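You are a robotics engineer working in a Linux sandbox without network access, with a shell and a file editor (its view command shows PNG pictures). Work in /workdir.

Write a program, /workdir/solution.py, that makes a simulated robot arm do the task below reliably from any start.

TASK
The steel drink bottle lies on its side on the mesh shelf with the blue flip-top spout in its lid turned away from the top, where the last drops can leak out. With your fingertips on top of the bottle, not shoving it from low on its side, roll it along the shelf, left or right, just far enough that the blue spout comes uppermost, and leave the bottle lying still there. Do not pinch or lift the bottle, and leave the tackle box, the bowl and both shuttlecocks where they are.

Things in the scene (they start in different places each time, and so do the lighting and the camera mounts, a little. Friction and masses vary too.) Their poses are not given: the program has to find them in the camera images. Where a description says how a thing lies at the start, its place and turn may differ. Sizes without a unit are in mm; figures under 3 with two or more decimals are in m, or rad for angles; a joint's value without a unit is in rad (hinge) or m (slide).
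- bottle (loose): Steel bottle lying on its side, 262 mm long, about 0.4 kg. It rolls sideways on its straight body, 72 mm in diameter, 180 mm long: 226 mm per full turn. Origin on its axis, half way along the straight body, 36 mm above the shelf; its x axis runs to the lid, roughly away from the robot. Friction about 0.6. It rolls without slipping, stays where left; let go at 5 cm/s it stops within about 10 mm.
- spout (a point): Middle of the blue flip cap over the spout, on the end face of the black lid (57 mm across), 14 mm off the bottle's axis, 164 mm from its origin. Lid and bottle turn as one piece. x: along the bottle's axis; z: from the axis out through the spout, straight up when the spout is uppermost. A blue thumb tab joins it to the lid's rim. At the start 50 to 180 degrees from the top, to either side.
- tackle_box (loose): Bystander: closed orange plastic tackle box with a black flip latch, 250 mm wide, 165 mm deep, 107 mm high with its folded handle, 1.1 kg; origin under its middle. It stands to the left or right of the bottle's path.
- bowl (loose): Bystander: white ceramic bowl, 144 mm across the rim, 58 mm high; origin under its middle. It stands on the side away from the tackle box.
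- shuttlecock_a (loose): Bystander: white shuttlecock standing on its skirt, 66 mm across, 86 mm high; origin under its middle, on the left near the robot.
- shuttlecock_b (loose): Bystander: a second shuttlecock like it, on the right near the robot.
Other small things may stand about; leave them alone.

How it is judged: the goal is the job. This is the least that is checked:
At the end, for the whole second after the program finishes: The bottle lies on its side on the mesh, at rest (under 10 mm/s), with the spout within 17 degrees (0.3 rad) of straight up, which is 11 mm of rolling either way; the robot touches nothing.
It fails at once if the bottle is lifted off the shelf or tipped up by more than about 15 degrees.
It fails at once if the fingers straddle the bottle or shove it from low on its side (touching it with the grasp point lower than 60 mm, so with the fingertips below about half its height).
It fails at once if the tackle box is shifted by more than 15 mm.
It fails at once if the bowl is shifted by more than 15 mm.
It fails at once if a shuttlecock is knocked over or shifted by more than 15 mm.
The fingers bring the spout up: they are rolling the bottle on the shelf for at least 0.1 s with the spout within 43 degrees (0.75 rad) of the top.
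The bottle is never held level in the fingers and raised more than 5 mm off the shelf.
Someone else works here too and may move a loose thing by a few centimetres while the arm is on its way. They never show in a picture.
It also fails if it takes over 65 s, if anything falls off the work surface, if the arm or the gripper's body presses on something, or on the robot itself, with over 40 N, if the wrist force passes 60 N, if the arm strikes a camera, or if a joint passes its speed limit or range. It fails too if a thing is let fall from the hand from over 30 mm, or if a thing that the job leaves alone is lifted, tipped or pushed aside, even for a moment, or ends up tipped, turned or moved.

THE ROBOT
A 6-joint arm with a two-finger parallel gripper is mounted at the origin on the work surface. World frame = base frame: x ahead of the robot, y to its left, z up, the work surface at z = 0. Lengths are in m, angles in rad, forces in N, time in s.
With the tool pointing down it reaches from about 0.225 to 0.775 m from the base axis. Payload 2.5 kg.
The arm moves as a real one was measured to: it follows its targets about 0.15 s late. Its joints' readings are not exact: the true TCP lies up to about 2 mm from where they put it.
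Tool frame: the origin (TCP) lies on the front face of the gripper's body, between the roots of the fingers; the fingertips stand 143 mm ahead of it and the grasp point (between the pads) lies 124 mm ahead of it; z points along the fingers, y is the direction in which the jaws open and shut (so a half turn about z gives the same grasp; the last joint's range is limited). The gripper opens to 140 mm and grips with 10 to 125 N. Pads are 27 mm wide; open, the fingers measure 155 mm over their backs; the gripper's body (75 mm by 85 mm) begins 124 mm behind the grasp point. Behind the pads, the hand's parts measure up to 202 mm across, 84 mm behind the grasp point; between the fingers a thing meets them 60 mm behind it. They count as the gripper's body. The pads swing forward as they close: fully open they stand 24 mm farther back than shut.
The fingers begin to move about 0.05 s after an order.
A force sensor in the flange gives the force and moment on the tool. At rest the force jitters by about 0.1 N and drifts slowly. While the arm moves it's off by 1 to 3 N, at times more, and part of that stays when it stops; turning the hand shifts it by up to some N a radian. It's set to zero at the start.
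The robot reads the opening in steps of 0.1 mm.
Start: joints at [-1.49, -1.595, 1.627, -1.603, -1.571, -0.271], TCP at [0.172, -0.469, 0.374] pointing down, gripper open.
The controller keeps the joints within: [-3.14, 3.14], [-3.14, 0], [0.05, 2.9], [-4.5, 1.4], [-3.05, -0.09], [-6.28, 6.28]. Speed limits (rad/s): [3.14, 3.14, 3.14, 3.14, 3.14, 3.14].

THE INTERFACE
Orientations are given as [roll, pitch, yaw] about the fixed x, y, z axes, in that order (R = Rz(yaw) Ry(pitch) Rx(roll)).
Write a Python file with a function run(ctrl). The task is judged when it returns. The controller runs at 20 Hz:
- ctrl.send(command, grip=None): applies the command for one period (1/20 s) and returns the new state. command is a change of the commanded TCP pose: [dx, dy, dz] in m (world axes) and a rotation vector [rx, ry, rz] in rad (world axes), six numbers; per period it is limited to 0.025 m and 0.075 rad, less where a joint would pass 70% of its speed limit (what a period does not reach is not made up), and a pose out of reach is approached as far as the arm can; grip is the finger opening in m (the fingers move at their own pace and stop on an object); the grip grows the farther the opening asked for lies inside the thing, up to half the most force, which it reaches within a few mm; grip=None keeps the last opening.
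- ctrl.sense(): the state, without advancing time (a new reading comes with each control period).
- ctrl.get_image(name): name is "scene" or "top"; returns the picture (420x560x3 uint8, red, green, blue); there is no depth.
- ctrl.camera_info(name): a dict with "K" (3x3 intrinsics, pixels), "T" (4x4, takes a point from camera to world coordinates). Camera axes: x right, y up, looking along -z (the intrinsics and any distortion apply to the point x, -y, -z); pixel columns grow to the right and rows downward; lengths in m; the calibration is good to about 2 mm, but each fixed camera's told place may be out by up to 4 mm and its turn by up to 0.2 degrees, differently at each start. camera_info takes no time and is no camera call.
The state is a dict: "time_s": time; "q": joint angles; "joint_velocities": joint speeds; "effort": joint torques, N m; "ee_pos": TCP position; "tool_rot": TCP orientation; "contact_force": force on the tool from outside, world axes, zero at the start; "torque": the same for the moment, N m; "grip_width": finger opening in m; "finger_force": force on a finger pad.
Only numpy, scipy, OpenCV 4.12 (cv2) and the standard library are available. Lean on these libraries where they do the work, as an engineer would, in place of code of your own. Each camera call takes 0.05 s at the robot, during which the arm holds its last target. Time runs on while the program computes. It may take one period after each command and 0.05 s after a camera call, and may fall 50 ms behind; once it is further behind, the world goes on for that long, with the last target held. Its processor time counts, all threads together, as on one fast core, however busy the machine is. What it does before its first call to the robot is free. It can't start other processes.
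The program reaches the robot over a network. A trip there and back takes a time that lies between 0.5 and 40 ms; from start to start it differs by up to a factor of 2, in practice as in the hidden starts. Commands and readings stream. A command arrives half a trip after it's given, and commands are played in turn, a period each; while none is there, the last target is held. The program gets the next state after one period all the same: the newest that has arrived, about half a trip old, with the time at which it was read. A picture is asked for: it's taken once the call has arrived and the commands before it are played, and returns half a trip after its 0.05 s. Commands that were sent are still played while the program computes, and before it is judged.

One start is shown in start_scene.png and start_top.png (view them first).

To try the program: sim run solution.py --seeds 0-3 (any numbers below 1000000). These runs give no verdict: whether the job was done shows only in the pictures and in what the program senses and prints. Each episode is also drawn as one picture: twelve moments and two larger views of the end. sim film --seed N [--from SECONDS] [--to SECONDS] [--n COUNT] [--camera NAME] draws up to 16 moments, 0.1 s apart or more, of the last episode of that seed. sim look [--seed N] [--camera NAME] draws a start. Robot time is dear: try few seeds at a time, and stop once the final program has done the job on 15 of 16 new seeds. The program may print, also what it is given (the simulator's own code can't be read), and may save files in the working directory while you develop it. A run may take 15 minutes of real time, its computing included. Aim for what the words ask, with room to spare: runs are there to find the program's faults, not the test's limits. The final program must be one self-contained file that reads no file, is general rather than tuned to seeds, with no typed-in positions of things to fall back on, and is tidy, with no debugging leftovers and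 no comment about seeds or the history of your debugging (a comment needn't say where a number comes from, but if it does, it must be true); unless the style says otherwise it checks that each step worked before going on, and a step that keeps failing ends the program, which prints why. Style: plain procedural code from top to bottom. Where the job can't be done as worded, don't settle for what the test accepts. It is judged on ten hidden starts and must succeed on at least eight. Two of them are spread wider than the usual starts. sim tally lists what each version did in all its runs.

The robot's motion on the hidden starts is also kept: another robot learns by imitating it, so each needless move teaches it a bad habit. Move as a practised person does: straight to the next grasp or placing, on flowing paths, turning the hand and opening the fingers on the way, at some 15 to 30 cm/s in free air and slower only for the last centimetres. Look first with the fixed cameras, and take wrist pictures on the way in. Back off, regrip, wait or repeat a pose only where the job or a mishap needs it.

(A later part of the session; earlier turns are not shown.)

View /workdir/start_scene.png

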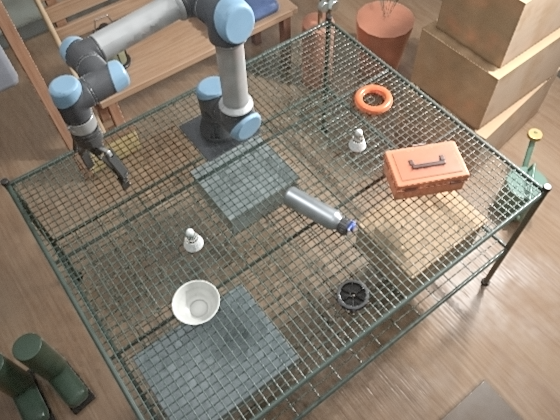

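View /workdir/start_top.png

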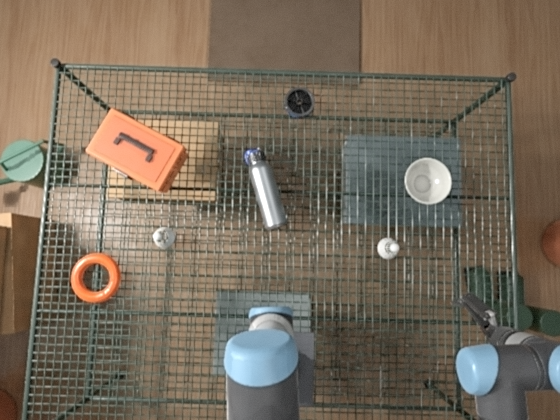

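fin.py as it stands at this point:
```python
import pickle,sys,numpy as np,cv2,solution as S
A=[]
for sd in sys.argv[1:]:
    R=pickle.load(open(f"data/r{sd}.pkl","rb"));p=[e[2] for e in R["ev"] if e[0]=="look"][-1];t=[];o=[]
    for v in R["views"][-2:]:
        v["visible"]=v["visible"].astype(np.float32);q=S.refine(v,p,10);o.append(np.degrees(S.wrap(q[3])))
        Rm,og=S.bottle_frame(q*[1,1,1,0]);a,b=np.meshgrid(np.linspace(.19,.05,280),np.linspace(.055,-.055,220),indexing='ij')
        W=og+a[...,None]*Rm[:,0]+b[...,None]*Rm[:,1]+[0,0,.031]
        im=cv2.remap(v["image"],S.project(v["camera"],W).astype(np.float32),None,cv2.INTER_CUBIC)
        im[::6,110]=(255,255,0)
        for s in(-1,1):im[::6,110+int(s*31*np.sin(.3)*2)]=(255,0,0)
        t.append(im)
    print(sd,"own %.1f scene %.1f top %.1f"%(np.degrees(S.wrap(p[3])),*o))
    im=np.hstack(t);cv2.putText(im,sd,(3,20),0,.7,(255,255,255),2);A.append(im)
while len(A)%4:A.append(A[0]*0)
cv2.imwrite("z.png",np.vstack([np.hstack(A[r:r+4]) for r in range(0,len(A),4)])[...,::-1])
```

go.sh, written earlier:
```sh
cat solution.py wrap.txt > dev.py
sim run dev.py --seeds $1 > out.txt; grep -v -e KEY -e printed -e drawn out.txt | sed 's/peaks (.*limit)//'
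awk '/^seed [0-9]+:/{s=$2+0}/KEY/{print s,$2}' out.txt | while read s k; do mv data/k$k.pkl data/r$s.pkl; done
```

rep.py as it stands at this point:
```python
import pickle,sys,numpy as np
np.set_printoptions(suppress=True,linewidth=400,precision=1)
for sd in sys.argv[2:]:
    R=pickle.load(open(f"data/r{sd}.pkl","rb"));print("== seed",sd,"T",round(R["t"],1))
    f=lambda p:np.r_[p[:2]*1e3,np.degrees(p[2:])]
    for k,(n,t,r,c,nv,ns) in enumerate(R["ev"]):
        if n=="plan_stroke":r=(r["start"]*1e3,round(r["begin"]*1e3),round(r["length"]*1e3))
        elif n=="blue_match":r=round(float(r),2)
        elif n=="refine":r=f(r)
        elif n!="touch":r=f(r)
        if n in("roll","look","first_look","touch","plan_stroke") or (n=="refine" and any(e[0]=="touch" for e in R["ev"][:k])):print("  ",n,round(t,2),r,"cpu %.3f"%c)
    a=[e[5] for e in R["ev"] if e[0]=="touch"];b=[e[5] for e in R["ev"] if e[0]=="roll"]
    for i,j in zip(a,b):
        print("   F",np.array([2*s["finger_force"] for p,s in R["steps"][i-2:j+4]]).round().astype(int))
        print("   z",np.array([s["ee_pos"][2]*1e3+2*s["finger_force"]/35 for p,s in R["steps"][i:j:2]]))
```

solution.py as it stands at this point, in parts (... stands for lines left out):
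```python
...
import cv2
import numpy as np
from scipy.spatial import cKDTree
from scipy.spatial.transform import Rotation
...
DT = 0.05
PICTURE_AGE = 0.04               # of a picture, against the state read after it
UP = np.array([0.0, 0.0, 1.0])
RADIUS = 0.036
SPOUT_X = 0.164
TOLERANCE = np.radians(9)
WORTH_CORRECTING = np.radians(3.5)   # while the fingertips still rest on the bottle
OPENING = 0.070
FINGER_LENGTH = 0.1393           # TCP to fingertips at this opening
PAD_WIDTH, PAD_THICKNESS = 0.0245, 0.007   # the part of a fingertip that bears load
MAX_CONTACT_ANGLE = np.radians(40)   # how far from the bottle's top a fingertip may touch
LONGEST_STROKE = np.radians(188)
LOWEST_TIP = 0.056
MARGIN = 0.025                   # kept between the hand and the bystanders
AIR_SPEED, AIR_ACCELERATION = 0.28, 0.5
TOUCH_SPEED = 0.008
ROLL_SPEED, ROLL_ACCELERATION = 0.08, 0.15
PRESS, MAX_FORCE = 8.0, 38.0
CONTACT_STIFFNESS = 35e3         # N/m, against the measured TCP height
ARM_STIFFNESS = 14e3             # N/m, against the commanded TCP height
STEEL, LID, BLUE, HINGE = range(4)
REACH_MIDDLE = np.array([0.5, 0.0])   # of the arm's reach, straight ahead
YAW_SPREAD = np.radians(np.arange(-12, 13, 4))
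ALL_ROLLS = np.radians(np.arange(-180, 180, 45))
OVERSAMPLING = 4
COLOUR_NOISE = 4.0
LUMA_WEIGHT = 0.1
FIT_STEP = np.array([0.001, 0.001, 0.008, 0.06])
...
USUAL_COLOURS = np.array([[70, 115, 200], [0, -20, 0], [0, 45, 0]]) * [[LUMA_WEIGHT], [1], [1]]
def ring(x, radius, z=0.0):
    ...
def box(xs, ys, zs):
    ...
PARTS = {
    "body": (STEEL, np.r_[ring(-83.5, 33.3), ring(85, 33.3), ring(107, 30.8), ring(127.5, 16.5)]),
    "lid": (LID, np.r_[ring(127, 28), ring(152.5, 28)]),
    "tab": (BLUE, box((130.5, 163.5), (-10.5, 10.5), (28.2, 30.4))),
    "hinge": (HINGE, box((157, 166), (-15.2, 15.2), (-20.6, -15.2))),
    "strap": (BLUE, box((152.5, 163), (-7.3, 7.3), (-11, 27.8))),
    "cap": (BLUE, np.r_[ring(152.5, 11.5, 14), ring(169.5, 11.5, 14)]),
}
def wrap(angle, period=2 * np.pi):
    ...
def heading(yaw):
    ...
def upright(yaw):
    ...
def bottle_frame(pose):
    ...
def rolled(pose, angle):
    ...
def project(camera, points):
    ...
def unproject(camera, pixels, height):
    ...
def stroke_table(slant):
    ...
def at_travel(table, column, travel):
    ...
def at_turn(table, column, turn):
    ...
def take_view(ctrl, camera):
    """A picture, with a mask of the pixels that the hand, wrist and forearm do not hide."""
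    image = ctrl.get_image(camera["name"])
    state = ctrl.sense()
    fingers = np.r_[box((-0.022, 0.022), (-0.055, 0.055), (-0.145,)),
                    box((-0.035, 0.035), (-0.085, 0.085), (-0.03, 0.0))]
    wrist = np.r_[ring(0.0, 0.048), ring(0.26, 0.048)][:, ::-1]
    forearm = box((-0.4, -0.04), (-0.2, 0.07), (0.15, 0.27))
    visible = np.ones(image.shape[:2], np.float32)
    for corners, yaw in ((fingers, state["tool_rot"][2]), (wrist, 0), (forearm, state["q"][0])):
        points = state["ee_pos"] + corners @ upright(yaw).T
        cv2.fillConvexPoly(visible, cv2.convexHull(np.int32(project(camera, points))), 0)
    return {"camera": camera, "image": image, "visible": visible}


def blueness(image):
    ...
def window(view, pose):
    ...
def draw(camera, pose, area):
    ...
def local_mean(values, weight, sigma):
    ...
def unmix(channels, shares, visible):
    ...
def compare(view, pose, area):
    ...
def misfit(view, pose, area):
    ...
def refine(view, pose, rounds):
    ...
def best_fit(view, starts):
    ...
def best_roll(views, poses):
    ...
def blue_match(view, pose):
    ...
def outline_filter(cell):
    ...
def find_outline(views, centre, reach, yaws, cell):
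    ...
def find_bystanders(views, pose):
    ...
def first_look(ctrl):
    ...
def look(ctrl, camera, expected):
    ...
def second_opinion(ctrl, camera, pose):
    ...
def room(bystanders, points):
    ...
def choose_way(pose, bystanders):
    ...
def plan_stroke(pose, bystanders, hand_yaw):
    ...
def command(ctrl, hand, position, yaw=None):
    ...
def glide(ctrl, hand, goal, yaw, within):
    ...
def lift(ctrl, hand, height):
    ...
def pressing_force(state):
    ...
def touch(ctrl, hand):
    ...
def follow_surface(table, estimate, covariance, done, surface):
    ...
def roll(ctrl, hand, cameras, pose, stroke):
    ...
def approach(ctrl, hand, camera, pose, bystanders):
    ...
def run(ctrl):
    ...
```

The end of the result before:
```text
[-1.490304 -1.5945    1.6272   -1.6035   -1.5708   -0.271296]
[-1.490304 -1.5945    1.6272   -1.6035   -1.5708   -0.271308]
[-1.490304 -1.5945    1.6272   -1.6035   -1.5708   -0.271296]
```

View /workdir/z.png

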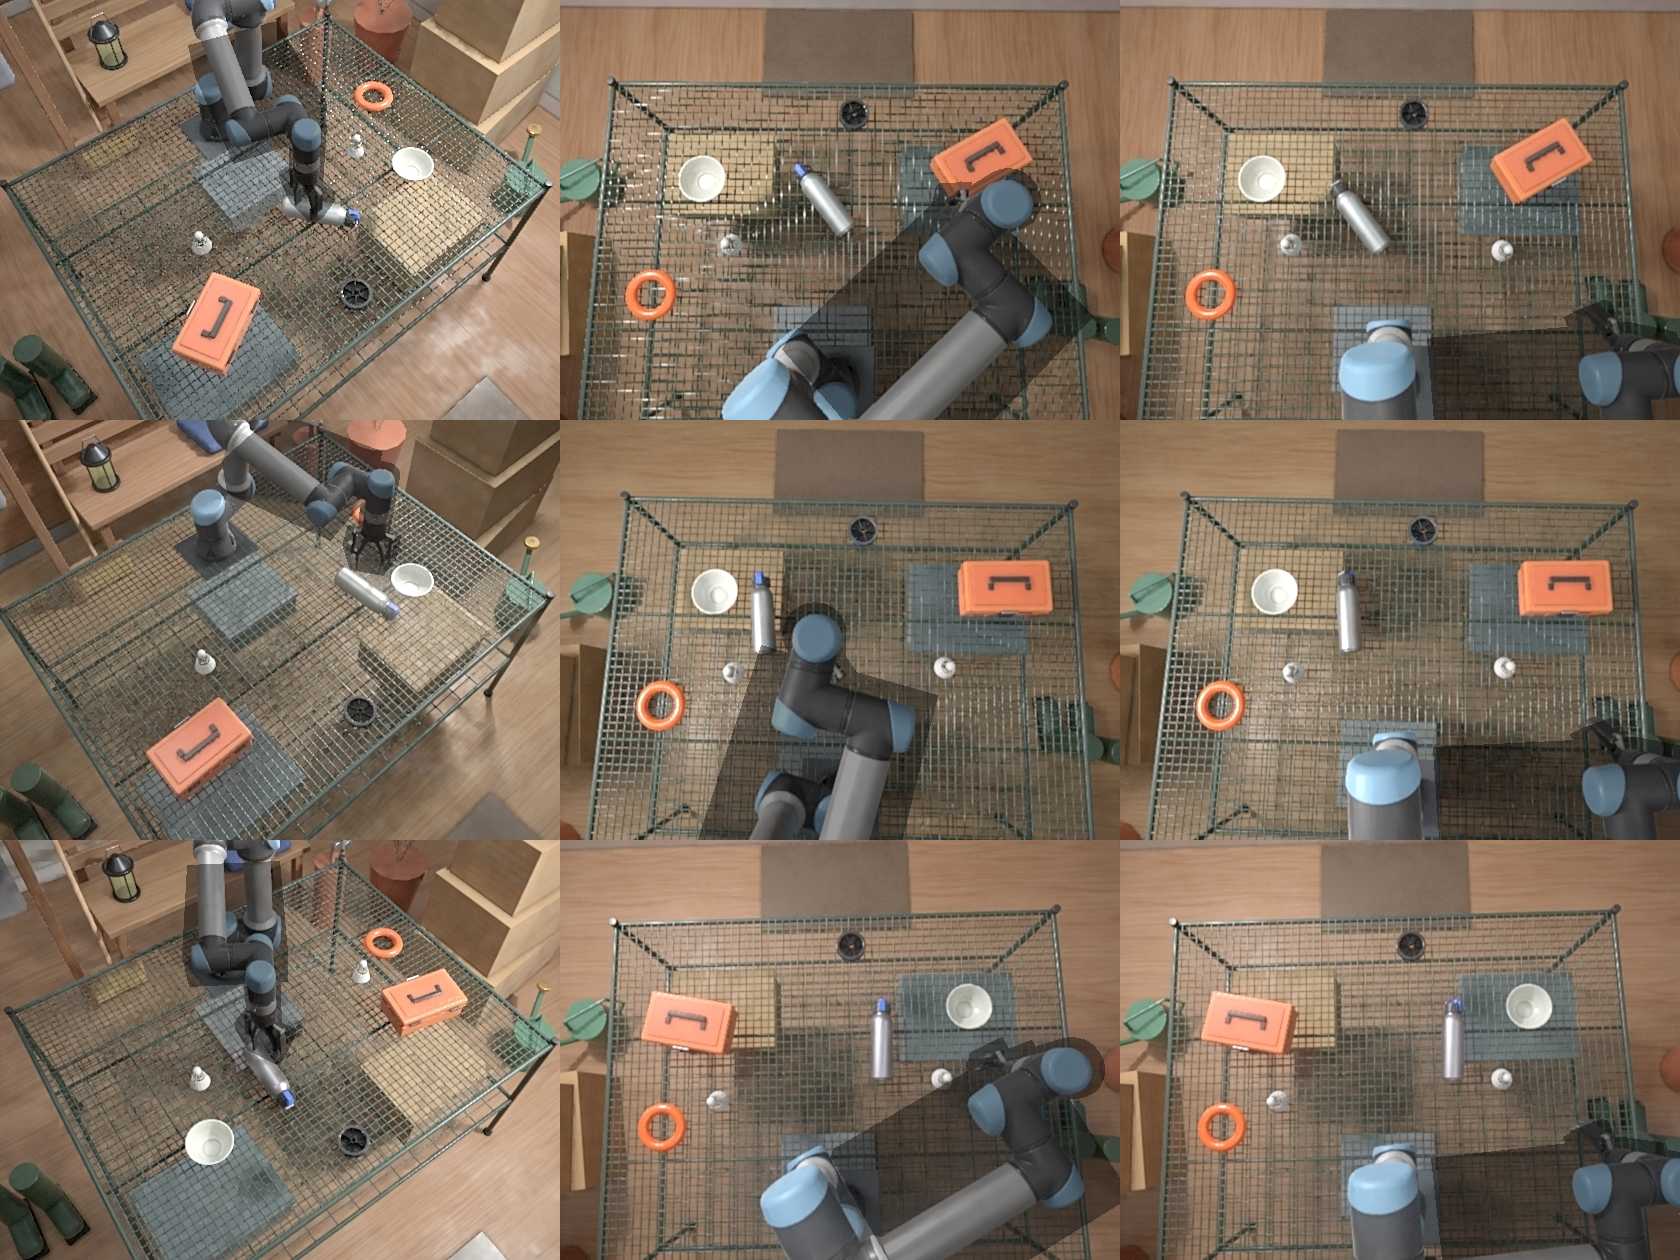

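```bash
cd /workdir; export OMP_NUM_THREADS=1; sed -i 's/ring(0.0, 0.048), ring(0.26, 0.048)/ring(0.0, 0.045), ring(0.25, 0.045)/' solution.py; sed -i 's/first_look look"/first_look look second_opinion"/' wrap.txt; sed -i 's/"roll","look",/"roll","look","second_opinion",/' rep.py; bash go.sh 74,47,44,71;  python3 rep.py v 74 47 44 71 |grep -v -e "   z" -e plan_; python3 fin.py 74 47 44 71
python3 - <<'E'
import pickle,numpy as np
np.set_printoptions(linewidth=200)
R=pickle.load(open('data/r44.pkl','rb'));t=np.array([s['time_s'] for p,s in R['steps']]);P=np.array([s['ee_pos'] for p,s in R['steps']])
print((np.linalg.norm(np.diff(P,axis=0),axis=1)/np.maximum(np.diff(t),1e-3)*100).round().astype(int))
print((P[::4]*1000).round().astype(int).T)
E
cat solution.py
```

```text
seed 74: ran (12.03 s, 0.44 s of it while the program computed)
  : {'wrist_N': 11.67, 'joint_speed': 0.3}
    Done: the spout is 2 degrees from the top.
seed 47: ran (10.99 s, 1.28 s of it while the program computed)
  : {'wrist_N': 13.12, 'joint_speed': 0.25}
    Stopped: the bottle was lost from sight.
seed 44: ran (10.68 s, 0.49 s of it while the program computed)
  : {'wrist_N': 11.21, 'joint_speed': 0.4}
    Done: the spout is -3 degrees from the top.
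seed 71: ran (11.53 s, 0.71 s of it while the program computed)
  : {'wrist_N': 14.84, 'joint_speed': 0.32}; upsets: ['bottle was moved 26 mm at 2.2 s']
    Done: the spout is 3 degrees from the top.
4 run
== seed 74 T 8.5
   first_look 0.57 [ 465.5   88.7   37.6 -162.8] cpu 0.534
   look 3.33 [ 465.9   88.    38.  -156.1] cpu 0.060
   look 3.85 [ 465.7   87.9   37.9 -156. ] cpu 0.061
   touch 4.55 True cpu 0.009
   refine 6.87 [512.   28.   38.  -36.5] cpu 0.031
   refine 7.18 [517.3  20.2  38.4 -20.8] cpu 0.047
   refine 7.65 [525.8   8.7  38.9  -1.1] cpu 0.032
   second_opinion 7.72 [525.8   8.7  38.9  -1.1] cpu 0.006
   roll 7.92 [525.6   9.8  38.4   0.2] cpu 0.179
   refine 8.43 [525.4   9.   38.5   1.5] cpu 0.028
   look 8.43 [525.4   9.   38.5   1.5] cpu 0.051
   second_opinion 8.49 [525.4   9.   38.5   1.5] cpu 0.005
   F [ 0  1  2  4  4  4  5  5  6  6  7  8  9 10 11 11 11 11 11  9  8  7  7  6  6  6  5  5  4  4  3  3  2  1  4  7  9 10 11 11 11 10  8  7  6  5  5  5  6  5  4  3  3  3  4  4  5  5  6  6  7  7  7  7  7  5  1  0]
== seed 47 T 7.5
   first_look 0.62 [522.2 130.2  19.4 -47.4] cpu 0.554
   look 3.58 [522.3 130.2  18.8 -54.5] cpu 0.061
   look 4.19 [522.4 130.1  18.8 -54.1] cpu 0.059
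   touch 4.64 True cpu 0.006
   refine 5.5 [528.  111.7  21.3 -20.5] cpu 0.033
   refine 5.96 [533.   99.5  20.9 -10.3] cpu 0.034
   roll 6.16 [532.6  99.7  21.3  -0. ] cpu 0.100
   refine 6.72 [533.1  99.   20.1 -11.1] cpu 0.036
   refine 6.84 [533.1  99.   20.2 -11.2] cpu 0.037
   refine 6.84 [ 533.2   99.3   21.2 -172.8] cpu 0.027
   refine 6.89 [ 530.9   98.9   20.  -127.4] cpu 0.026
   refine 6.89 [531.1  99.7  18.8 -95.7] cpu 0.027
   refine 6.95 [531.7 100.4  18.2 -50.8] cpu 0.027
   refine 6.95 [532.8 100.1  19.6  -9.3] cpu 0.027
   refine 7.0 [533.2  99.8  20.6  59.1] cpu 0.026
   refine 7.0 [532.7 100.   20.2  66.6] cpu 0.027
   refine 7.05 [532.1  99.8  20.9 145.8] cpu 0.026
   refine 7.1 [533.   99.4  19.9 -11.4] cpu 0.029
   refine 7.22 [533.2  99.6  20.1  -9.6] cpu 0.038
   refine 7.22 [ 532.2  100.8   20.8 -173.4] cpu 0.026
   refine 7.27 [ 530.4  100.6   19.6 -120.9] cpu 0.025
   refine 7.27 [530.3 101.6  17.9 -93.6] cpu 0.027
   refine 7.32 [531.5 101.7  17.9 -49.2] cpu 0.025
   refine 7.32 [532.6 101.   19.2 -11.5] cpu 0.027
   refine 7.37 [533.2 101.1  20.6  56. ] cpu 0.026
   refine 7.37 [532.1 100.8  20.5  68.2] cpu 0.026
   refine 7.42 [531.4 100.5  20.9 148.3] cpu 0.026
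   refine 7.47 [533.1  99.7  20.   -9.2] cpu 0.028
   F [ 0  8 13 13 10  8  7  7  7  7  7  7  7  8  9  8  6  3  3  4  5  7  8  8  8  7  7  7  7  7  7  3  0  0]
== seed 44 T 7.2
   first_look 0.56 [433.3  54.1  36.6  96.7] cpu 0.512
   look 3.02 [434.   52.8  37.1  98.3] cpu 0.058
   look 3.63 [434.3  52.3  37.3  97.7] cpu 0.053
   touch 4.13 True cpu 0.007
   refine 5.45 [412.5  79.4  37.   40.7] cpu 0.033
   refine 5.87 [404.5  90.8  37.4  20.4] cpu 0.031
   refine 6.33 [397.7 101.1  37.7   3.3] cpu 0.031
   refine 6.39 [395.  102.7  36.4  -3.4] cpu 0.041
   second_opinion 6.39 [397.7 101.1  37.7  -0. ] cpu 0.047
   roll 6.59 [396.8 100.9  37.4   0.2] cpu 0.193
   refine 7.1 [396.6 103.3  37.4   0.2] cpu 0.034
   look 7.1 [396.6 103.3  37.4   0.2] cpu 0.056
   refine 7.16 [394.4 103.5  36.2  -5.8] cpu 0.038
   second_opinion 7.16 [396.6 103.3  37.4  -2.8] cpu 0.044
   F [ 0  4  8  9  8  8  8  9 10 11 11 11 10  8  8  7  7  7  7  7  7  7  8  7  5  2  2  5  6  7  7  7  7  7  6  6  6  6  6  6  6  6  6  6  6  6  6  3  0  0]
== seed 71 T 8.0
   first_look 0.61 [469.4  49.5  33.6 127.5] cpu 0.531
   look 3.24 [492.2  34.6  33.8 111. ] cpu 0.174
   look 3.91 [492.   34.2  33.9 135.7] cpu 0.062
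   touch 4.81 True cpu 0.012
   refine 6.58 [461.8  79.7  32.9  21.7] cpu 0.031
   refine 6.69 [459.8  82.7  33.1  15.6] cpu 0.030
   refine 7.1 [456.2  89.9  33.8   4. ] cpu 0.031
   second_opinion 7.17 [456.2  89.9  33.8   4. ] cpu 0.005
   roll 7.37 [454.5  90.8  33.1   0.1] cpu 0.149
   refine 7.93 [455.6  91.2  33.9   3.1] cpu 0.033
   look 7.93 [455.6  91.2  33.9   3.1] cpu 0.065
   second_opinion 7.99 [455.6  91.2  33.9   3.1] cpu 0.006
   F [ 0  2  4  5  5  5  5  6  7  8  9 10 11 12 13 15 15 14 13 10  8  6  5  4  4  4  4  4  4  4  3  3  1  2  3  4  4  4  4  4  4  4  4  4  4  4  4  4  4  2  0  0]
74 own 1.5 scene 1.8 top -6.4
47 own -54.1 scene -5.4 top -28.1
44 own 0.2 scene 0.5 top -3.6
71 own 3.1 scene 3.1 top -2.1
[ 1  3  6 10 15 20 23 25 27 27 28 28 28 28 28 28 28 28 28 28 28 28 28 28 28 28 28 28 28 28 28 28 28 28 28 28 28 28 27 27 26 25 23 22 21 20 19 13  6  8 10 10 10  9  8  7  5  3  1  1  1  1  1  1  1  1
  1  0  0  0  1  2  2  3  4  4  5  6  7  7  8  8  8  8  8  8  8  8  8  8  8  8  7  5  6  7  7  8  8  7  4  5  5  5  5  4  4  2  0  0  0  0  0  1  4  7 10 11 12 11]
[[ 172  177  198  225  252  279  307  334  361  388  413  431  445  448  451  451  451  452  451  447  439  430  420  411  401  389  384  378  378  377  378]
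 [-469 -461 -424 -377 -328 -280 -231 -182 -134  -85  -40   -7   18   24   28   30   30   30   31   36   46   59   72   85   98  113  121  129  129  129  129]
 [ 374  373  371  367  363  359  355  351  347  341  324  294  252  237  220  214  212  211  211  211  211  211  211  211  211  211  211  211  211  217  239]]
"""Roll the bottle with the fingertips until its blue spout is uppermost.

The bottle's pose (x, y, yaw, roll) is found by fitting a drawn model of it to
the camera pictures; roll is 0 with the spout up and grows as the bottle rolls
to its right. The half-open hand stands at a slant to the bottle's axis, so
that the two fingertips lie one behind the other in the rolling direction and
hand the bottle on from one to the other. One stroke can so give half a turn.
"""
import cv2
import numpy as np
from scipy.spatial import cKDTree
from scipy.spatial.transform import Rotation

cv2.setNumThreads(1)

DT = 0.05
PICTURE_AGE = 0.04               # of a picture, against the state read after it
UP = np.array([0.0, 0.0, 1.0])
RADIUS = 0.036
SPOUT_X = 0.164
TOLERANCE = np.radians(9)
WORTH_CORRECTING = np.radians(3.5)   # while the fingertips still rest on the bottle

OPENING = 0.070
FINGER_LENGTH = 0.1393           # TCP to fingertips at this opening
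PAD_WIDTH, PAD_THICKNESS = 0.0245, 0.007   # the part of a fingertip that bears load
MAX_CONTACT_ANGLE = np.radians(40)   # how far from the bottle's top a fingertip may touch
LONGEST_STROKE = np.radians(188)
LOWEST_TIP = 0.056
MARGIN = 0.025                   # kept between the hand and the bystanders

AIR_SPEED, AIR_ACCELERATION = 0.28, 0.5
TOUCH_SPEED = 0.008
ROLL_SPEED, ROLL_ACCELERATION = 0.08, 0.15
PRESS, MAX_FORCE = 8.0, 38.0
CONTACT_STIFFNESS = 35e3         # N/m, against the measured TCP height
ARM_STIFFNESS = 14e3             # N/m, against the commanded TCP height

STEEL, LID, BLUE, HINGE = range(4)
REACH_MIDDLE = np.array([0.5, 0.0])   # of the arm's reach, straight ahead
YAW_SPREAD = np.radians(np.arange(-12, 13, 4))
ALL_ROLLS = np.radians(np.arange(-180, 180, 45))
OVERSAMPLING = 4
COLOUR_NOISE = 4.0
LUMA_WEIGHT = 0.1
FIT_STEP = np.array([0.001, 0.001, 0.008, 0.06])
# Usual Y, Cr, Cb (rows) of the lid, the blue parts and the hinge (columns).
USUAL_COLOURS = np.array([[70, 115, 200], [0, -20, 0], [0, 45, 0]]) * [[LUMA_WEIGHT], [1], [1]]


# ---------------------------------------------------------------- geometry

def ring(x, radius, z=0.0):
    angle = np.linspace(0, 2 * np.pi, 24, endpoint=False)
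    return np.c_[np.full(24, x), radius * np.cos(angle), z + radius * np.sin(angle)]


def box(xs, ys, zs):
    return np.array([(x, y, z) for x in xs for y in ys for z in zs], float)


# Convex parts of the bottle as they show in the pictures, in its own frame, mm.
PARTS = {
    "body": (STEEL, np.r_[ring(-83.5, 33.3), ring(85, 33.3), ring(107, 30.8), ring(127.5, 16.5)]),
    "lid": (LID, np.r_[ring(127, 28), ring(152.5, 28)]),
    "tab": (BLUE, box((130.5, 163.5), (-10.5, 10.5), (28.2, 30.4))),
    "hinge": (HINGE, box((157, 166), (-15.2, 15.2), (-20.6, -15.2))),
    "strap": (BLUE, box((152.5, 163), (-7.3, 7.3), (-11, 27.8))),
    "cap": (BLUE, np.r_[ring(152.5, 11.5, 14), ring(169.5, 11.5, 14)]),
}


def wrap(angle, period=2 * np.pi):
    return (angle + period / 2) % period - period / 2


def heading(yaw):
    return np.array([np.cos(yaw), np.sin(yaw), 0.0])


def upright(yaw):
    return np.c_[heading(yaw), heading(yaw + np.pi / 2), UP]


def bottle_frame(pose):
    """The bottle's rotation matrix and origin."""
    return Rotation.from_euler("xz", [pose[3], pose[2]]).as_matrix(), np.r_[pose[:2], RADIUS]


def rolled(pose, angle):
    """The pose after rolling to the left by angle, without slip."""
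    return pose + np.r_[RADIUS * angle * heading(pose[2] + np.pi / 2), -angle]


def project(camera, points):
    local = (points - camera["T"][:3, 3]) @ camera["T"][:3, :3] * [1, -1, -1]
    pixels = local @ camera["K"].T
    return pixels[..., :2] / pixels[..., 2:]


def unproject(camera, pixels, height):
    rays = np.c_[pixels, np.ones(len(pixels))] @ np.linalg.inv(camera["K"]).T * [1, -1, -1]
    rays = rays @ camera["T"][:3, :3].T
    eye = camera["T"][:3, 3]
    return eye + rays * (height - eye[2]) / rays[:, 2:]


def stroke_table(slant):
    """How the hand moves while the bottle rolls under both fingertips without slip.

    slant is the angle between the jaws' direction and the bottle's axis. The bottle's
    turn, the hand's travel and the bottle's lead on the hand count from where the bottle
    is midway between the fingertips, the hand's height from where it lies flat on top.
    """
    middle = (OPENING + PAD_THICKNESS) * np.sin(slant) / 2
    half_tip = (PAD_WIDTH * np.cos(slant) + PAD_THICKNESS * np.sin(slant)) / 2
    lead = np.linspace(1, -1, 601) * (middle + half_tip + RADIUS * np.sin(np.radians(60)))
    overhang = np.maximum(np.abs(np.abs(lead) - middle) - half_tip, 0)
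    above_axis = np.sqrt(RADIUS ** 2 - overhang ** 2)
    turn = np.cumsum((lead[0] - lead[1]) / above_axis)
    turn -= turn[len(turn) // 2]
    travel, height = RADIUS * turn - lead, above_axis - RADIUS
    return {"turn": turn, "travel": travel, "lead": lead, "height": height,
            "slope": np.gradient(height, travel),
            "max_turn": turn[overhang <= RADIUS * np.sin(MAX_CONTACT_ANGLE)].max()}


def at_travel(table, column, travel):
    return np.interp(travel, table["travel"], table[column])


def at_turn(table, column, turn):
    return np.interp(turn, table["turn"], table[column])


# ---------------------------------------------------------------- seeing

def take_view(ctrl, camera):
    """A picture, with a mask of the pixels that the hand, wrist and forearm do not hide."""
    image = ctrl.get_image(camera["name"])
    state = ctrl.sense()
    fingers = np.r_[box((-0.022, 0.022), (-0.055, 0.055), (-0.145,)),
                    box((-0.035, 0.035), (-0.085, 0.085), (-0.03, 0.0))]
    wrist = np.r_[ring(0.0, 0.045), ring(0.25, 0.045)][:, ::-1]
    forearm = box((-0.4, -0.04), (-0.2, 0.07), (0.15, 0.27))
    visible = np.ones(image.shape[:2], np.float32)
    for corners, yaw in ((fingers, state["tool_rot"][2]), (wrist, 0), (forearm, state["q"][0])):
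        points = state["ee_pos"] + corners @ upright(yaw).T
        cv2.fillConvexPoly(visible, cv2.convexHull(np.int32(project(camera, points))), 0)
    return {"camera": camera, "image": image, "visible": visible}


def blueness(image):
    """High for the spout's deep blue, low for the arm's sky-blue caps and for all else."""
    red, green, blue = cv2.split(image.astype(np.float32))
    return np.minimum(blue - red, blue + red - 2 * green) / (blue + 40)


def window(view, pose):
    """Rows and columns of the picture around the bottle."""
    corners = box((-0.09, 0.172), (-RADIUS, RADIUS), (-RADIUS, RADIUS))
    pixels = project(view["camera"], corners @ upright(pose[2]).T + np.r_[pose[:2], RADIUS])
    size = view["image"].shape[1::-1]
    low = np.clip(pixels.min(0) - 6, 0, np.subtract(size, 16)).astype(int)
    high = np.clip(pixels.max(0) + 7, low + 16, size).astype(int)
    return slice(low[1], high[1]), slice(low[0], high[0])


def draw(camera, pose, area):
    """Share of each material in each pixel, blurred as Y, Cr and Cb are: (3, h, w, 4)."""
    turn, origin = bottle_frame(pose)
    eye = (camera["T"][:3, 3] - origin) @ turn
    face = ["hinge", "strap", "cap"] if eye[2] > 0 else ["strap", "cap", "hinge"]
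    order = ["body", "lid"] + face if eye[0] > SPOUT_X else face + ["lid", "body"]
    order = order + ["tab"] if eye[2] > 0 else ["tab"] + order
    rows, columns = area
    height, width = rows.stop - rows.start, columns.stop - columns.start
    canvas = np.zeros((height * OVERSAMPLING, width * OVERSAMPLING, 4), np.uint8)
    for name in order:
        material, corners = PARTS[name]
        pixels = project(camera, corners / 1000 @ turn.T + origin) - [columns.start, rows.start]
        outline = cv2.convexHull(np.int32(((pixels + 0.5) * OVERSAMPLING - 0.5) * 16))
        cv2.fillConvexPoly(canvas, outline, [255 * (k == material) for k in range(4)], shift=4)
    share = cv2.resize(canvas, (width, height), interpolation=cv2.INTER_AREA) / np.float32(255)
    chroma = cv2.GaussianBlur(share, (0, 0), 1.4)
    return np.stack([cv2.GaussianBlur(share, (0, 0), 0.7), chroma, chroma])


def local_mean(values, weight, sigma):
    overall = (values * weight).sum() / (weight.sum() + 1e-6)
    return ((cv2.GaussianBlur(values * weight, (0, 0), sigma) + 1e-3 * overall)
            / (cv2.GaussianBlur(weight, (0, 0), sigma) + 1e-3))


def unmix(channels, shares, visible):
    """The background's colour and each material's contrast to it, per channel and pixel."""
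    background = np.empty_like(channels)
    colours = np.empty_like(shares)
    for k, (values, share) in enumerate(zip(channels, shares)):
        empty = np.clip(1 - share.sum(2), 0, 1)
        background[k] = local_mean(values, empty ** 16 * visible, 3)
        colours[k, ..., STEEL] = local_mean(values, share[..., STEEL] ** 16 * visible, 2.5)
        rest = values - empty * background[k] - share[..., STEEL] * colours[k, ..., STEEL]
        small = share[..., LID:].reshape(-1, 3)
        weighted = small.T * visible.ravel()
        trust = np.diag([1, 2, 20 if k else 1])
        colours[k, ..., LID:] = np.linalg.solve(weighted @ small + trust,
                                                weighted @ rest.ravel() + trust @ USUAL_COLOURS[k])
    return background, colours - background[..., None]


def compare(view, pose, area):
    """Picture minus drawn bottle, and the materials' contrasts that it was drawn with."""
< truncated lines 310-387 >
...h, 0], [width, height], [0, height]])
    found = []
    for yaw in yaws:
        axes = cell * np.array([heading(yaw), heading(yaw + np.pi / 2)])
        shelf = np.r_[centre, RADIUS] + (corners - origin - cells) @ axes
        layers = 0
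        for view, cue in zip(views, cues):
            warp = cv2.getPerspectiveTransform(np.float32(project(view["camera"], shelf)), corners)
            light, grey, spout, visible = cv2.split(cv2.warpPerspective(cue, warp, (width, height)))
            smooth = np.exp(-np.abs(np.diff(light, prepend=light[:, :1])) / 0.08)
            layers += cv2.merge([(grey * smooth - 0.3) * visible,
                                 np.clip(light - 4.9, -0.5, 0.4) * visible, spout * visible])
        _, peak, _, place = cv2.minMaxLoc(cv2.matchTemplate(layers, kernel, cv2.TM_CCORR))
        found.append((peak / len(views), *(centre + (np.subtract(place, cells) @ axes)[:2]), yaw))
    response, *place = max(found)
    return np.array(place), response


def find_bystanders(views, pose):
    """Search tree of the places on the shelf where both cameras see orange or white."""
    x, y = np.meshgrid(np.arange(0.27, 0.95, 0.004), np.arange(-0.65, 0.65, 0.004))
    masks = []
    for view in views:
        red, green, blue = cv2.split(view["image"].astype(np.float32))
        orange = (red > 140) & (red - green > 0.22 * red) & (red - green > 1.2 * (green - blue))
        white = (green > 125) & (np.abs(red - blue) < 0.16 * green)
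        mask = cv2.morphologyEx(np.uint8(orange | white | (red > 235)), cv2.MORPH_OPEN, np.ones((4, 4)))
        masks.append(cv2.morphologyEx(mask, cv2.MORPH_CLOSE, np.ones((7, 7))))
    occupied = np.zeros(x.shape, bool)
    for height in (0.01, 0.05):
        points = np.dstack([x, y, np.full(x.shape, height)])
        scene, top = [cv2.remap(mask, project(view["camera"], points).astype(np.float32), None,
                                cv2.INTER_NEAREST) for view, mask in zip(views, masks)]
        occupied |= (scene & top) > 0
    points = np.c_[x[occupied], y[occupied]]
    axis, left = heading(pose[2])[:2], heading(pose[2] + np.pi / 2)[:2]
    on_bottle = ((np.abs((points - pose[:2]) @ axis - 0.04) < 0.16)
                 & (np.abs((points - pose[:2]) @ left) < RADIUS + 0.02))
    return cKDTree(points[~on_bottle])


def first_look(ctrl):
    """The bottle's pose, the bystanders, and both cameras shifted to agree on that pose."""
    cameras = {name: dict(ctrl.camera_info(name), name=name) for name in ("scene", "top")}
    for _ in range(3):
        scene, top = [take_view(ctrl, camera) for camera in cameras.values()]
        place, _ = find_outline([scene, top], REACH_MIDDLE, 0.3, np.radians(np.arange(-64, 65, 8)), 0.008)
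        place, response = find_outline([scene, top], place[:2], 0.03, place[2] + YAW_SPREAD, 0.004)
        by_scene = best_fit(scene, [np.r_[place, angle] for angle in ALL_ROLLS])
        by_top = refine(top, by_scene, 5)
        apart = np.linalg.norm((by_scene - by_top)[:2])
        if response > 0.35 and apart < 0.03:
            pose = by_scene + [0.65, 0.65, 0.5, 0.0] * (by_top - by_scene)
            pose[3] = wrap(best_roll([scene, top], [by_scene, by_top]))
            for camera, seen in zip(cameras.values(), (by_scene, by_top)):
                camera["T"] = camera["T"].copy()
                camera["T"][:2, 3] += (pose - seen)[:2]
            return pose, find_bystanders([scene, top], pose), cameras
    raise RuntimeError("the bottle was not found in the pictures")


def look(ctrl, camera, expected):
    """The bottle's pose now, which may be some centimetres from the expected one."""
    for attempt in range(3):
        view = take_view(ctrl, camera)
        place, response = find_outline([view], expected[:2], 0.06 * (1 + attempt),
                                       expected[2] + YAW_SPREAD, 0.004)
        # The lid's end of the outline is the sure one: the hand hides part of the other.
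        shift = (place - expected[:3])[:2] + SPOUT_X * (heading(place[2]) - heading(expected[2]))[:2]
        pose = refine(view, expected, 4) if np.linalg.norm(shift) < 0.012 else None
        if attempt:
            pose = best_fit(view, [np.r_[place, expected[3] + angle] for angle in ALL_ROLLS])
        elif pose is None or np.linalg.norm((pose - expected)[:2]) > 0.005:
            pose = best_fit(view, [expected + np.r_[shift, 0, angle] for angle in (0, -0.6, 0.6)]
                            + [np.r_[place, expected[3]]])
        spout_in_sight = abs(wrap(pose[3])) < np.radians(45)
        if response > 0.2 and (not spout_in_sight or blue_match(view, pose) > 0.6):
            return pose
    raise RuntimeError("the bottle was lost from sight")


def second_opinion(ctrl, camera, pose):
    """The pose with its roll checked from above, where the wrist leaves the lid in sight."""
    view = take_view(ctrl, camera)
    area = window(view, pose)
    lid = draw(camera, pose, area)[0, ..., LID:].sum(2)
    if (lid * view["visible"][area]).sum() > 0.9 * lid.sum():
        seen = refine(view, pose, 4)
        if blue_match(view, seen) > 0.7:
            return np.r_[pose[:3], (pose[3] + seen[3]) / 2]
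    return pose


# ---------------------------------------------------------------- planning

def room(bystanders, points):
    return bystanders.query(points.reshape(-1, 3)[:, :2], distance_upper_bound=0.06)[0].min()


def choose_way(pose, bystanders):
    """The pose with its roll counted the shorter way round, unless that way is blocked."""
    options = [pose, pose - [0, 0, 0, 2 * np.pi * np.sign(pose[3])]]
    if abs(options[0][3]) > abs(options[1][3]) + 0.4:
        options.reverse()
    for option in options:
        axis = np.linspace(-0.075, 0.145, 12)[:, None] * heading(option[2])
        gaps = [room(bystanders, bottle_frame(rolled(option, angle))[1] + axis) - RADIUS
                for angle in np.linspace(0, option[3], 8)]
        if min(gaps) >= min(gaps[0], 0.006):
            return option
    raise RuntimeError("there is no room to roll the bottle either way")


def plan_stroke(pose, bystanders, hand_yaw):
    """The next stroke, as long and as well centred on the fingertips as the bystanders allow."""
    needed = abs(pose[3])
    wanted = needed if needed <= LONGEST_STROKE else needed / 2
    slant = np.radians(np.interp(np.degrees(wanted), [90, 180], [26, 37]))
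    table = stroke_table(slant)
    turns = [wrap(pose[2] + side * slant + np.pi / 2 - hand_yaw, np.pi) for side in (-1, 1)]
    yaw = hand_yaw + min(turns, key=abs)
    fingers = box((-0.015, 0.015), np.linspace(-0.06, 0.06, 5), (0,)) @ upright(yaw).T
    forward = np.sign(pose[3]) * heading(pose[2] + np.pi / 2)
    for angle in wanted * np.linspace(1, 0.2, 9):
        spare = table["max_turn"] - angle / 2
        for shift in sorted(np.linspace(-spare, spare, 9), key=abs):
            begin, end = at_turn(table, "travel", [shift - angle / 2, shift + angle / 2])
            start = bottle_frame(pose)[1] - at_travel(table, "lead", begin) * forward
            path = start + np.linspace(0, end - begin, 7)[:, None] * forward
            if room(bystanders, path[:, None] + fingers) > MARGIN:
                highest = at_travel(table, "height", begin + np.linspace(-0.012, 0.012, 5)).max()
                start[2] = 2 * RADIUS + FINGER_LENGTH + highest + 0.002
                return {"table": table, "start": start, "yaw": yaw, "forward": forward,
                        "begin": begin, "length": end - begin, "last": angle >= needed}
    raise RuntimeError("there is no room for the hand beside the bottle")


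# ---------------------------------------------------------------- moving

def command(ctrl, hand, position, yaw=None):
    """Send the hand to a position for one period; hand keeps what was commanded."""
    step = position - hand["position"]
    turn = 0.0 if yaw is None else yaw - hand["yaw"]
    state = ctrl.send(np.r_[step, 0, 0, turn], OPENING)
    hand.update(position=position, yaw=hand["yaw"] + turn, velocity=step / DT)
    return state


def glide(ctrl, hand, goal, yaw, within):
    """Fly on an arc that comes down on the goal from above, until within a distance of it."""
    while np.linalg.norm(goal - hand["position"]) > within:
        offset = goal - hand["position"]
        distance = np.linalg.norm(offset)
        aim = offset + min(0.8 * np.linalg.norm(offset[:2]), 0.12) * UP
        speed = min(AIR_SPEED, np.sqrt(AIR_ACCELERATION * distance), 0.6 * distance / DT)
        change = speed * aim / np.linalg.norm(aim) - hand["velocity"]
        change *= min(1, 2 * AIR_ACCELERATION * DT / (np.linalg.norm(change) + 1e-9))
        step = (hand["velocity"] + change) * DT
        turn = (yaw - hand["yaw"]) * min(1, 1.5 * np.linalg.norm(step) / distance)
        state = command(ctrl, hand, hand["position"] + step, hand["yaw"] + np.clip(turn, -0.05, 0.05))
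        if np.linalg.norm(state["contact_force"]) > 20:
            lift(ctrl, hand, 0.04)
            raise RuntimeError("the hand met something on its way")


def lift(ctrl, hand, height):
    start = hand["position"]
    for share in np.linspace(0, 1, 10)[1:]:
        command(ctrl, hand, start + height * share ** 2 * (3 - 2 * share) * UP)


def pressing_force(state):
    """The pad reading is the mean of the two pads, and one carries the bottle at a time."""
    return 2 * state["finger_force"]


def touch(ctrl, hand):
    """Lower the fingertips until they meet the bottle; False if it is not there."""
    while hand["position"][2] > LOWEST_TIP + FINGER_LENGTH:
        state = command(ctrl, hand, hand["position"] - TOUCH_SPEED * DT * UP)
        if pressing_force(state) > 0.5:
            return True
    return False


def follow_surface(table, estimate, covariance, done, surface):
    """Kalman update of where in the table the stroke began and how high the bottle's top is."""
    sensitivity = np.array([at_travel(table, "slope", estimate[0] + done), 1])
    surprise = surface - estimate[1] - at_travel(table, "height", estimate[0] + done)
    covariance = covariance + np.diag([0.0003, 0.0001]) ** 2
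    gain = covariance @ sensitivity / (sensitivity @ covariance @ sensitivity + 0.0001 ** 2)
    return estimate + gain * surprise, covariance - np.outer(gain, sensitivity @ covariance)


def roll(ctrl, hand, cameras, pose, stroke):
    """Carry the bottle along under a light, steady press; returns its expected pose.

    Pictures taken as the spout nears the top correct the stroke's length.
    The stroke ends early if the fingertips lose the bottle or press too hard.
    """
    table, start, forward = stroke["table"], stroke["start"] * [1, 1, 0], stroke["forward"]
    way = np.sign(pose[3])
    estimate = np.array([stroke["begin"], 2 * RADIUS + FINGER_LENGTH])
    covariance = np.diag([0.006, 0.0012]) ** 2
    checks = [angle for angle in np.radians([45, 22, 3]) if stroke["last"] and angle < abs(pose[3]) - 0.1]
    length, sent, speed = stroke["length"], 0.0, 0.0
    seen_at, resting, unloaded = 0.0, 0, 0
    state = ctrl.sense()
    while True:
        done, force = (state["ee_pos"] - start) @ forward, pressing_force(state)
        surface = state["ee_pos"][2] + force / CONTACT_STIFFNESS
        estimate, covariance = follow_surface(table, estimate, covariance, done, surface)
        begin, top = estimate
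        then, now = at_travel(table, "turn", [begin + seen_at, begin + done])
        expected = rolled(pose, way * (now - then))
        unloaded = 0 if force > 0.2 else unloaded + 1
        if resting >= 4 or unloaded >= 10 or np.linalg.norm(state["contact_force"]) > MAX_FORCE:
            return expected

        if checks and way * expected[3] < checks[0]:
            checks.pop(0)
            view = take_view(ctrl, cameras["scene"])
            done = (ctrl.sense()["ee_pos"] - start) @ forward - PICTURE_AGE * speed
            seen = refine(view, expected, 4)
            usable = blue_match(view, seen) > 0.7
            if usable and not checks:
                seen = second_opinion(ctrl, cameras["top"], seen)
                usable = abs(seen[3] - expected[3]) > WORTH_CORRECTING
            if usable:
                pose, seen_at, resting = seen, done, 0
                final_turn = at_travel(table, "turn", begin + done) + way * seen[3]
                length = at_turn(table, "travel", final_turn) - begin

        limit = at_turn(table, "travel", table["max_turn"] + 0.15) - begin
        remaining = min(length, max(limit, sent)) - sent
        speed = np.sign(remaining) * min(ROLL_SPEED, abs(speed) + ROLL_ACCELERATION * DT, abs(remaining) / DT,
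                                         np.sqrt(2 * ROLL_ACCELERATION * abs(remaining)))
        sent += speed * DT
        resting += abs(remaining) < 1e-4
        # Past the bottle's top only a pad's corner bears, which gives way more.
        depth = PRESS / ARM_STIFFNESS + 0.0015 * max(-at_travel(table, "slope", begin + sent), 0)
        height = max(top + at_travel(table, "height", begin + sent) - depth, LOWEST_TIP + FINGER_LENGTH)
        state = command(ctrl, hand, start + sent * forward + height * UP)


def approach(ctrl, hand, camera, pose, bystanders):
    """Bring the fingertips just above the bottle, following it if someone moves it."""
    for _ in range(4):
        pose = choose_way(pose, bystanders)
        stroke = plan_stroke(pose, bystanders, hand["yaw"])
        far = np.linalg.norm(stroke["start"] - hand["position"]) > 0.15
        glide(ctrl, hand, stroke["start"], stroke["yaw"], 0.04 if far else 0.0005)
        seen = look(ctrl, camera, pose)
        if np.linalg.norm((seen - pose)[:2]) > 0.006:
            # One camera alone is too unsure of the roll to tell a small change in it.
            pose = seen if abs(seen[3] - pose[3]) > 0.45 else np.r_[seen[:3], pose[3]]
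            if not far:
                lift(ctrl, hand, 0.02)
        elif not far:
            return pose, stroke
    raise RuntimeError("the bottle does not stay in one place")


def run(ctrl):
    state = ctrl.sense()
    hand = {"position": state["ee_pos"].copy(), "yaw": state["tool_rot"][2], "velocity": np.zeros(3)}
    try:
        pose, bystanders, cameras = first_look(ctrl)
        for _ in range(6):
            pose, stroke = approach(ctrl, hand, cameras["scene"], pose, bystanders)
            if touch(ctrl, hand):
                pose = roll(ctrl, hand, cameras, pose, stroke)
            lift(ctrl, hand, 0.04)
            pose = look(ctrl, cameras["scene"], pose)
            if abs(wrap(pose[3])) < 3 * TOLERANCE:
                pose = second_opinion(ctrl, cameras["top"], pose)
            if abs(wrap(pose[3])) < TOLERANCE:
                print(f"Done: the spout is {np.degrees(wrap(pose[3])):.0f} degrees from the top.")
                return
            if ctrl.sense()["time_s"] > 52:
                break
        print("Stopped: repeated strokes did not bring the spout up.")
    except RuntimeError as error:
        print(f"Stopped: {error}.")
```

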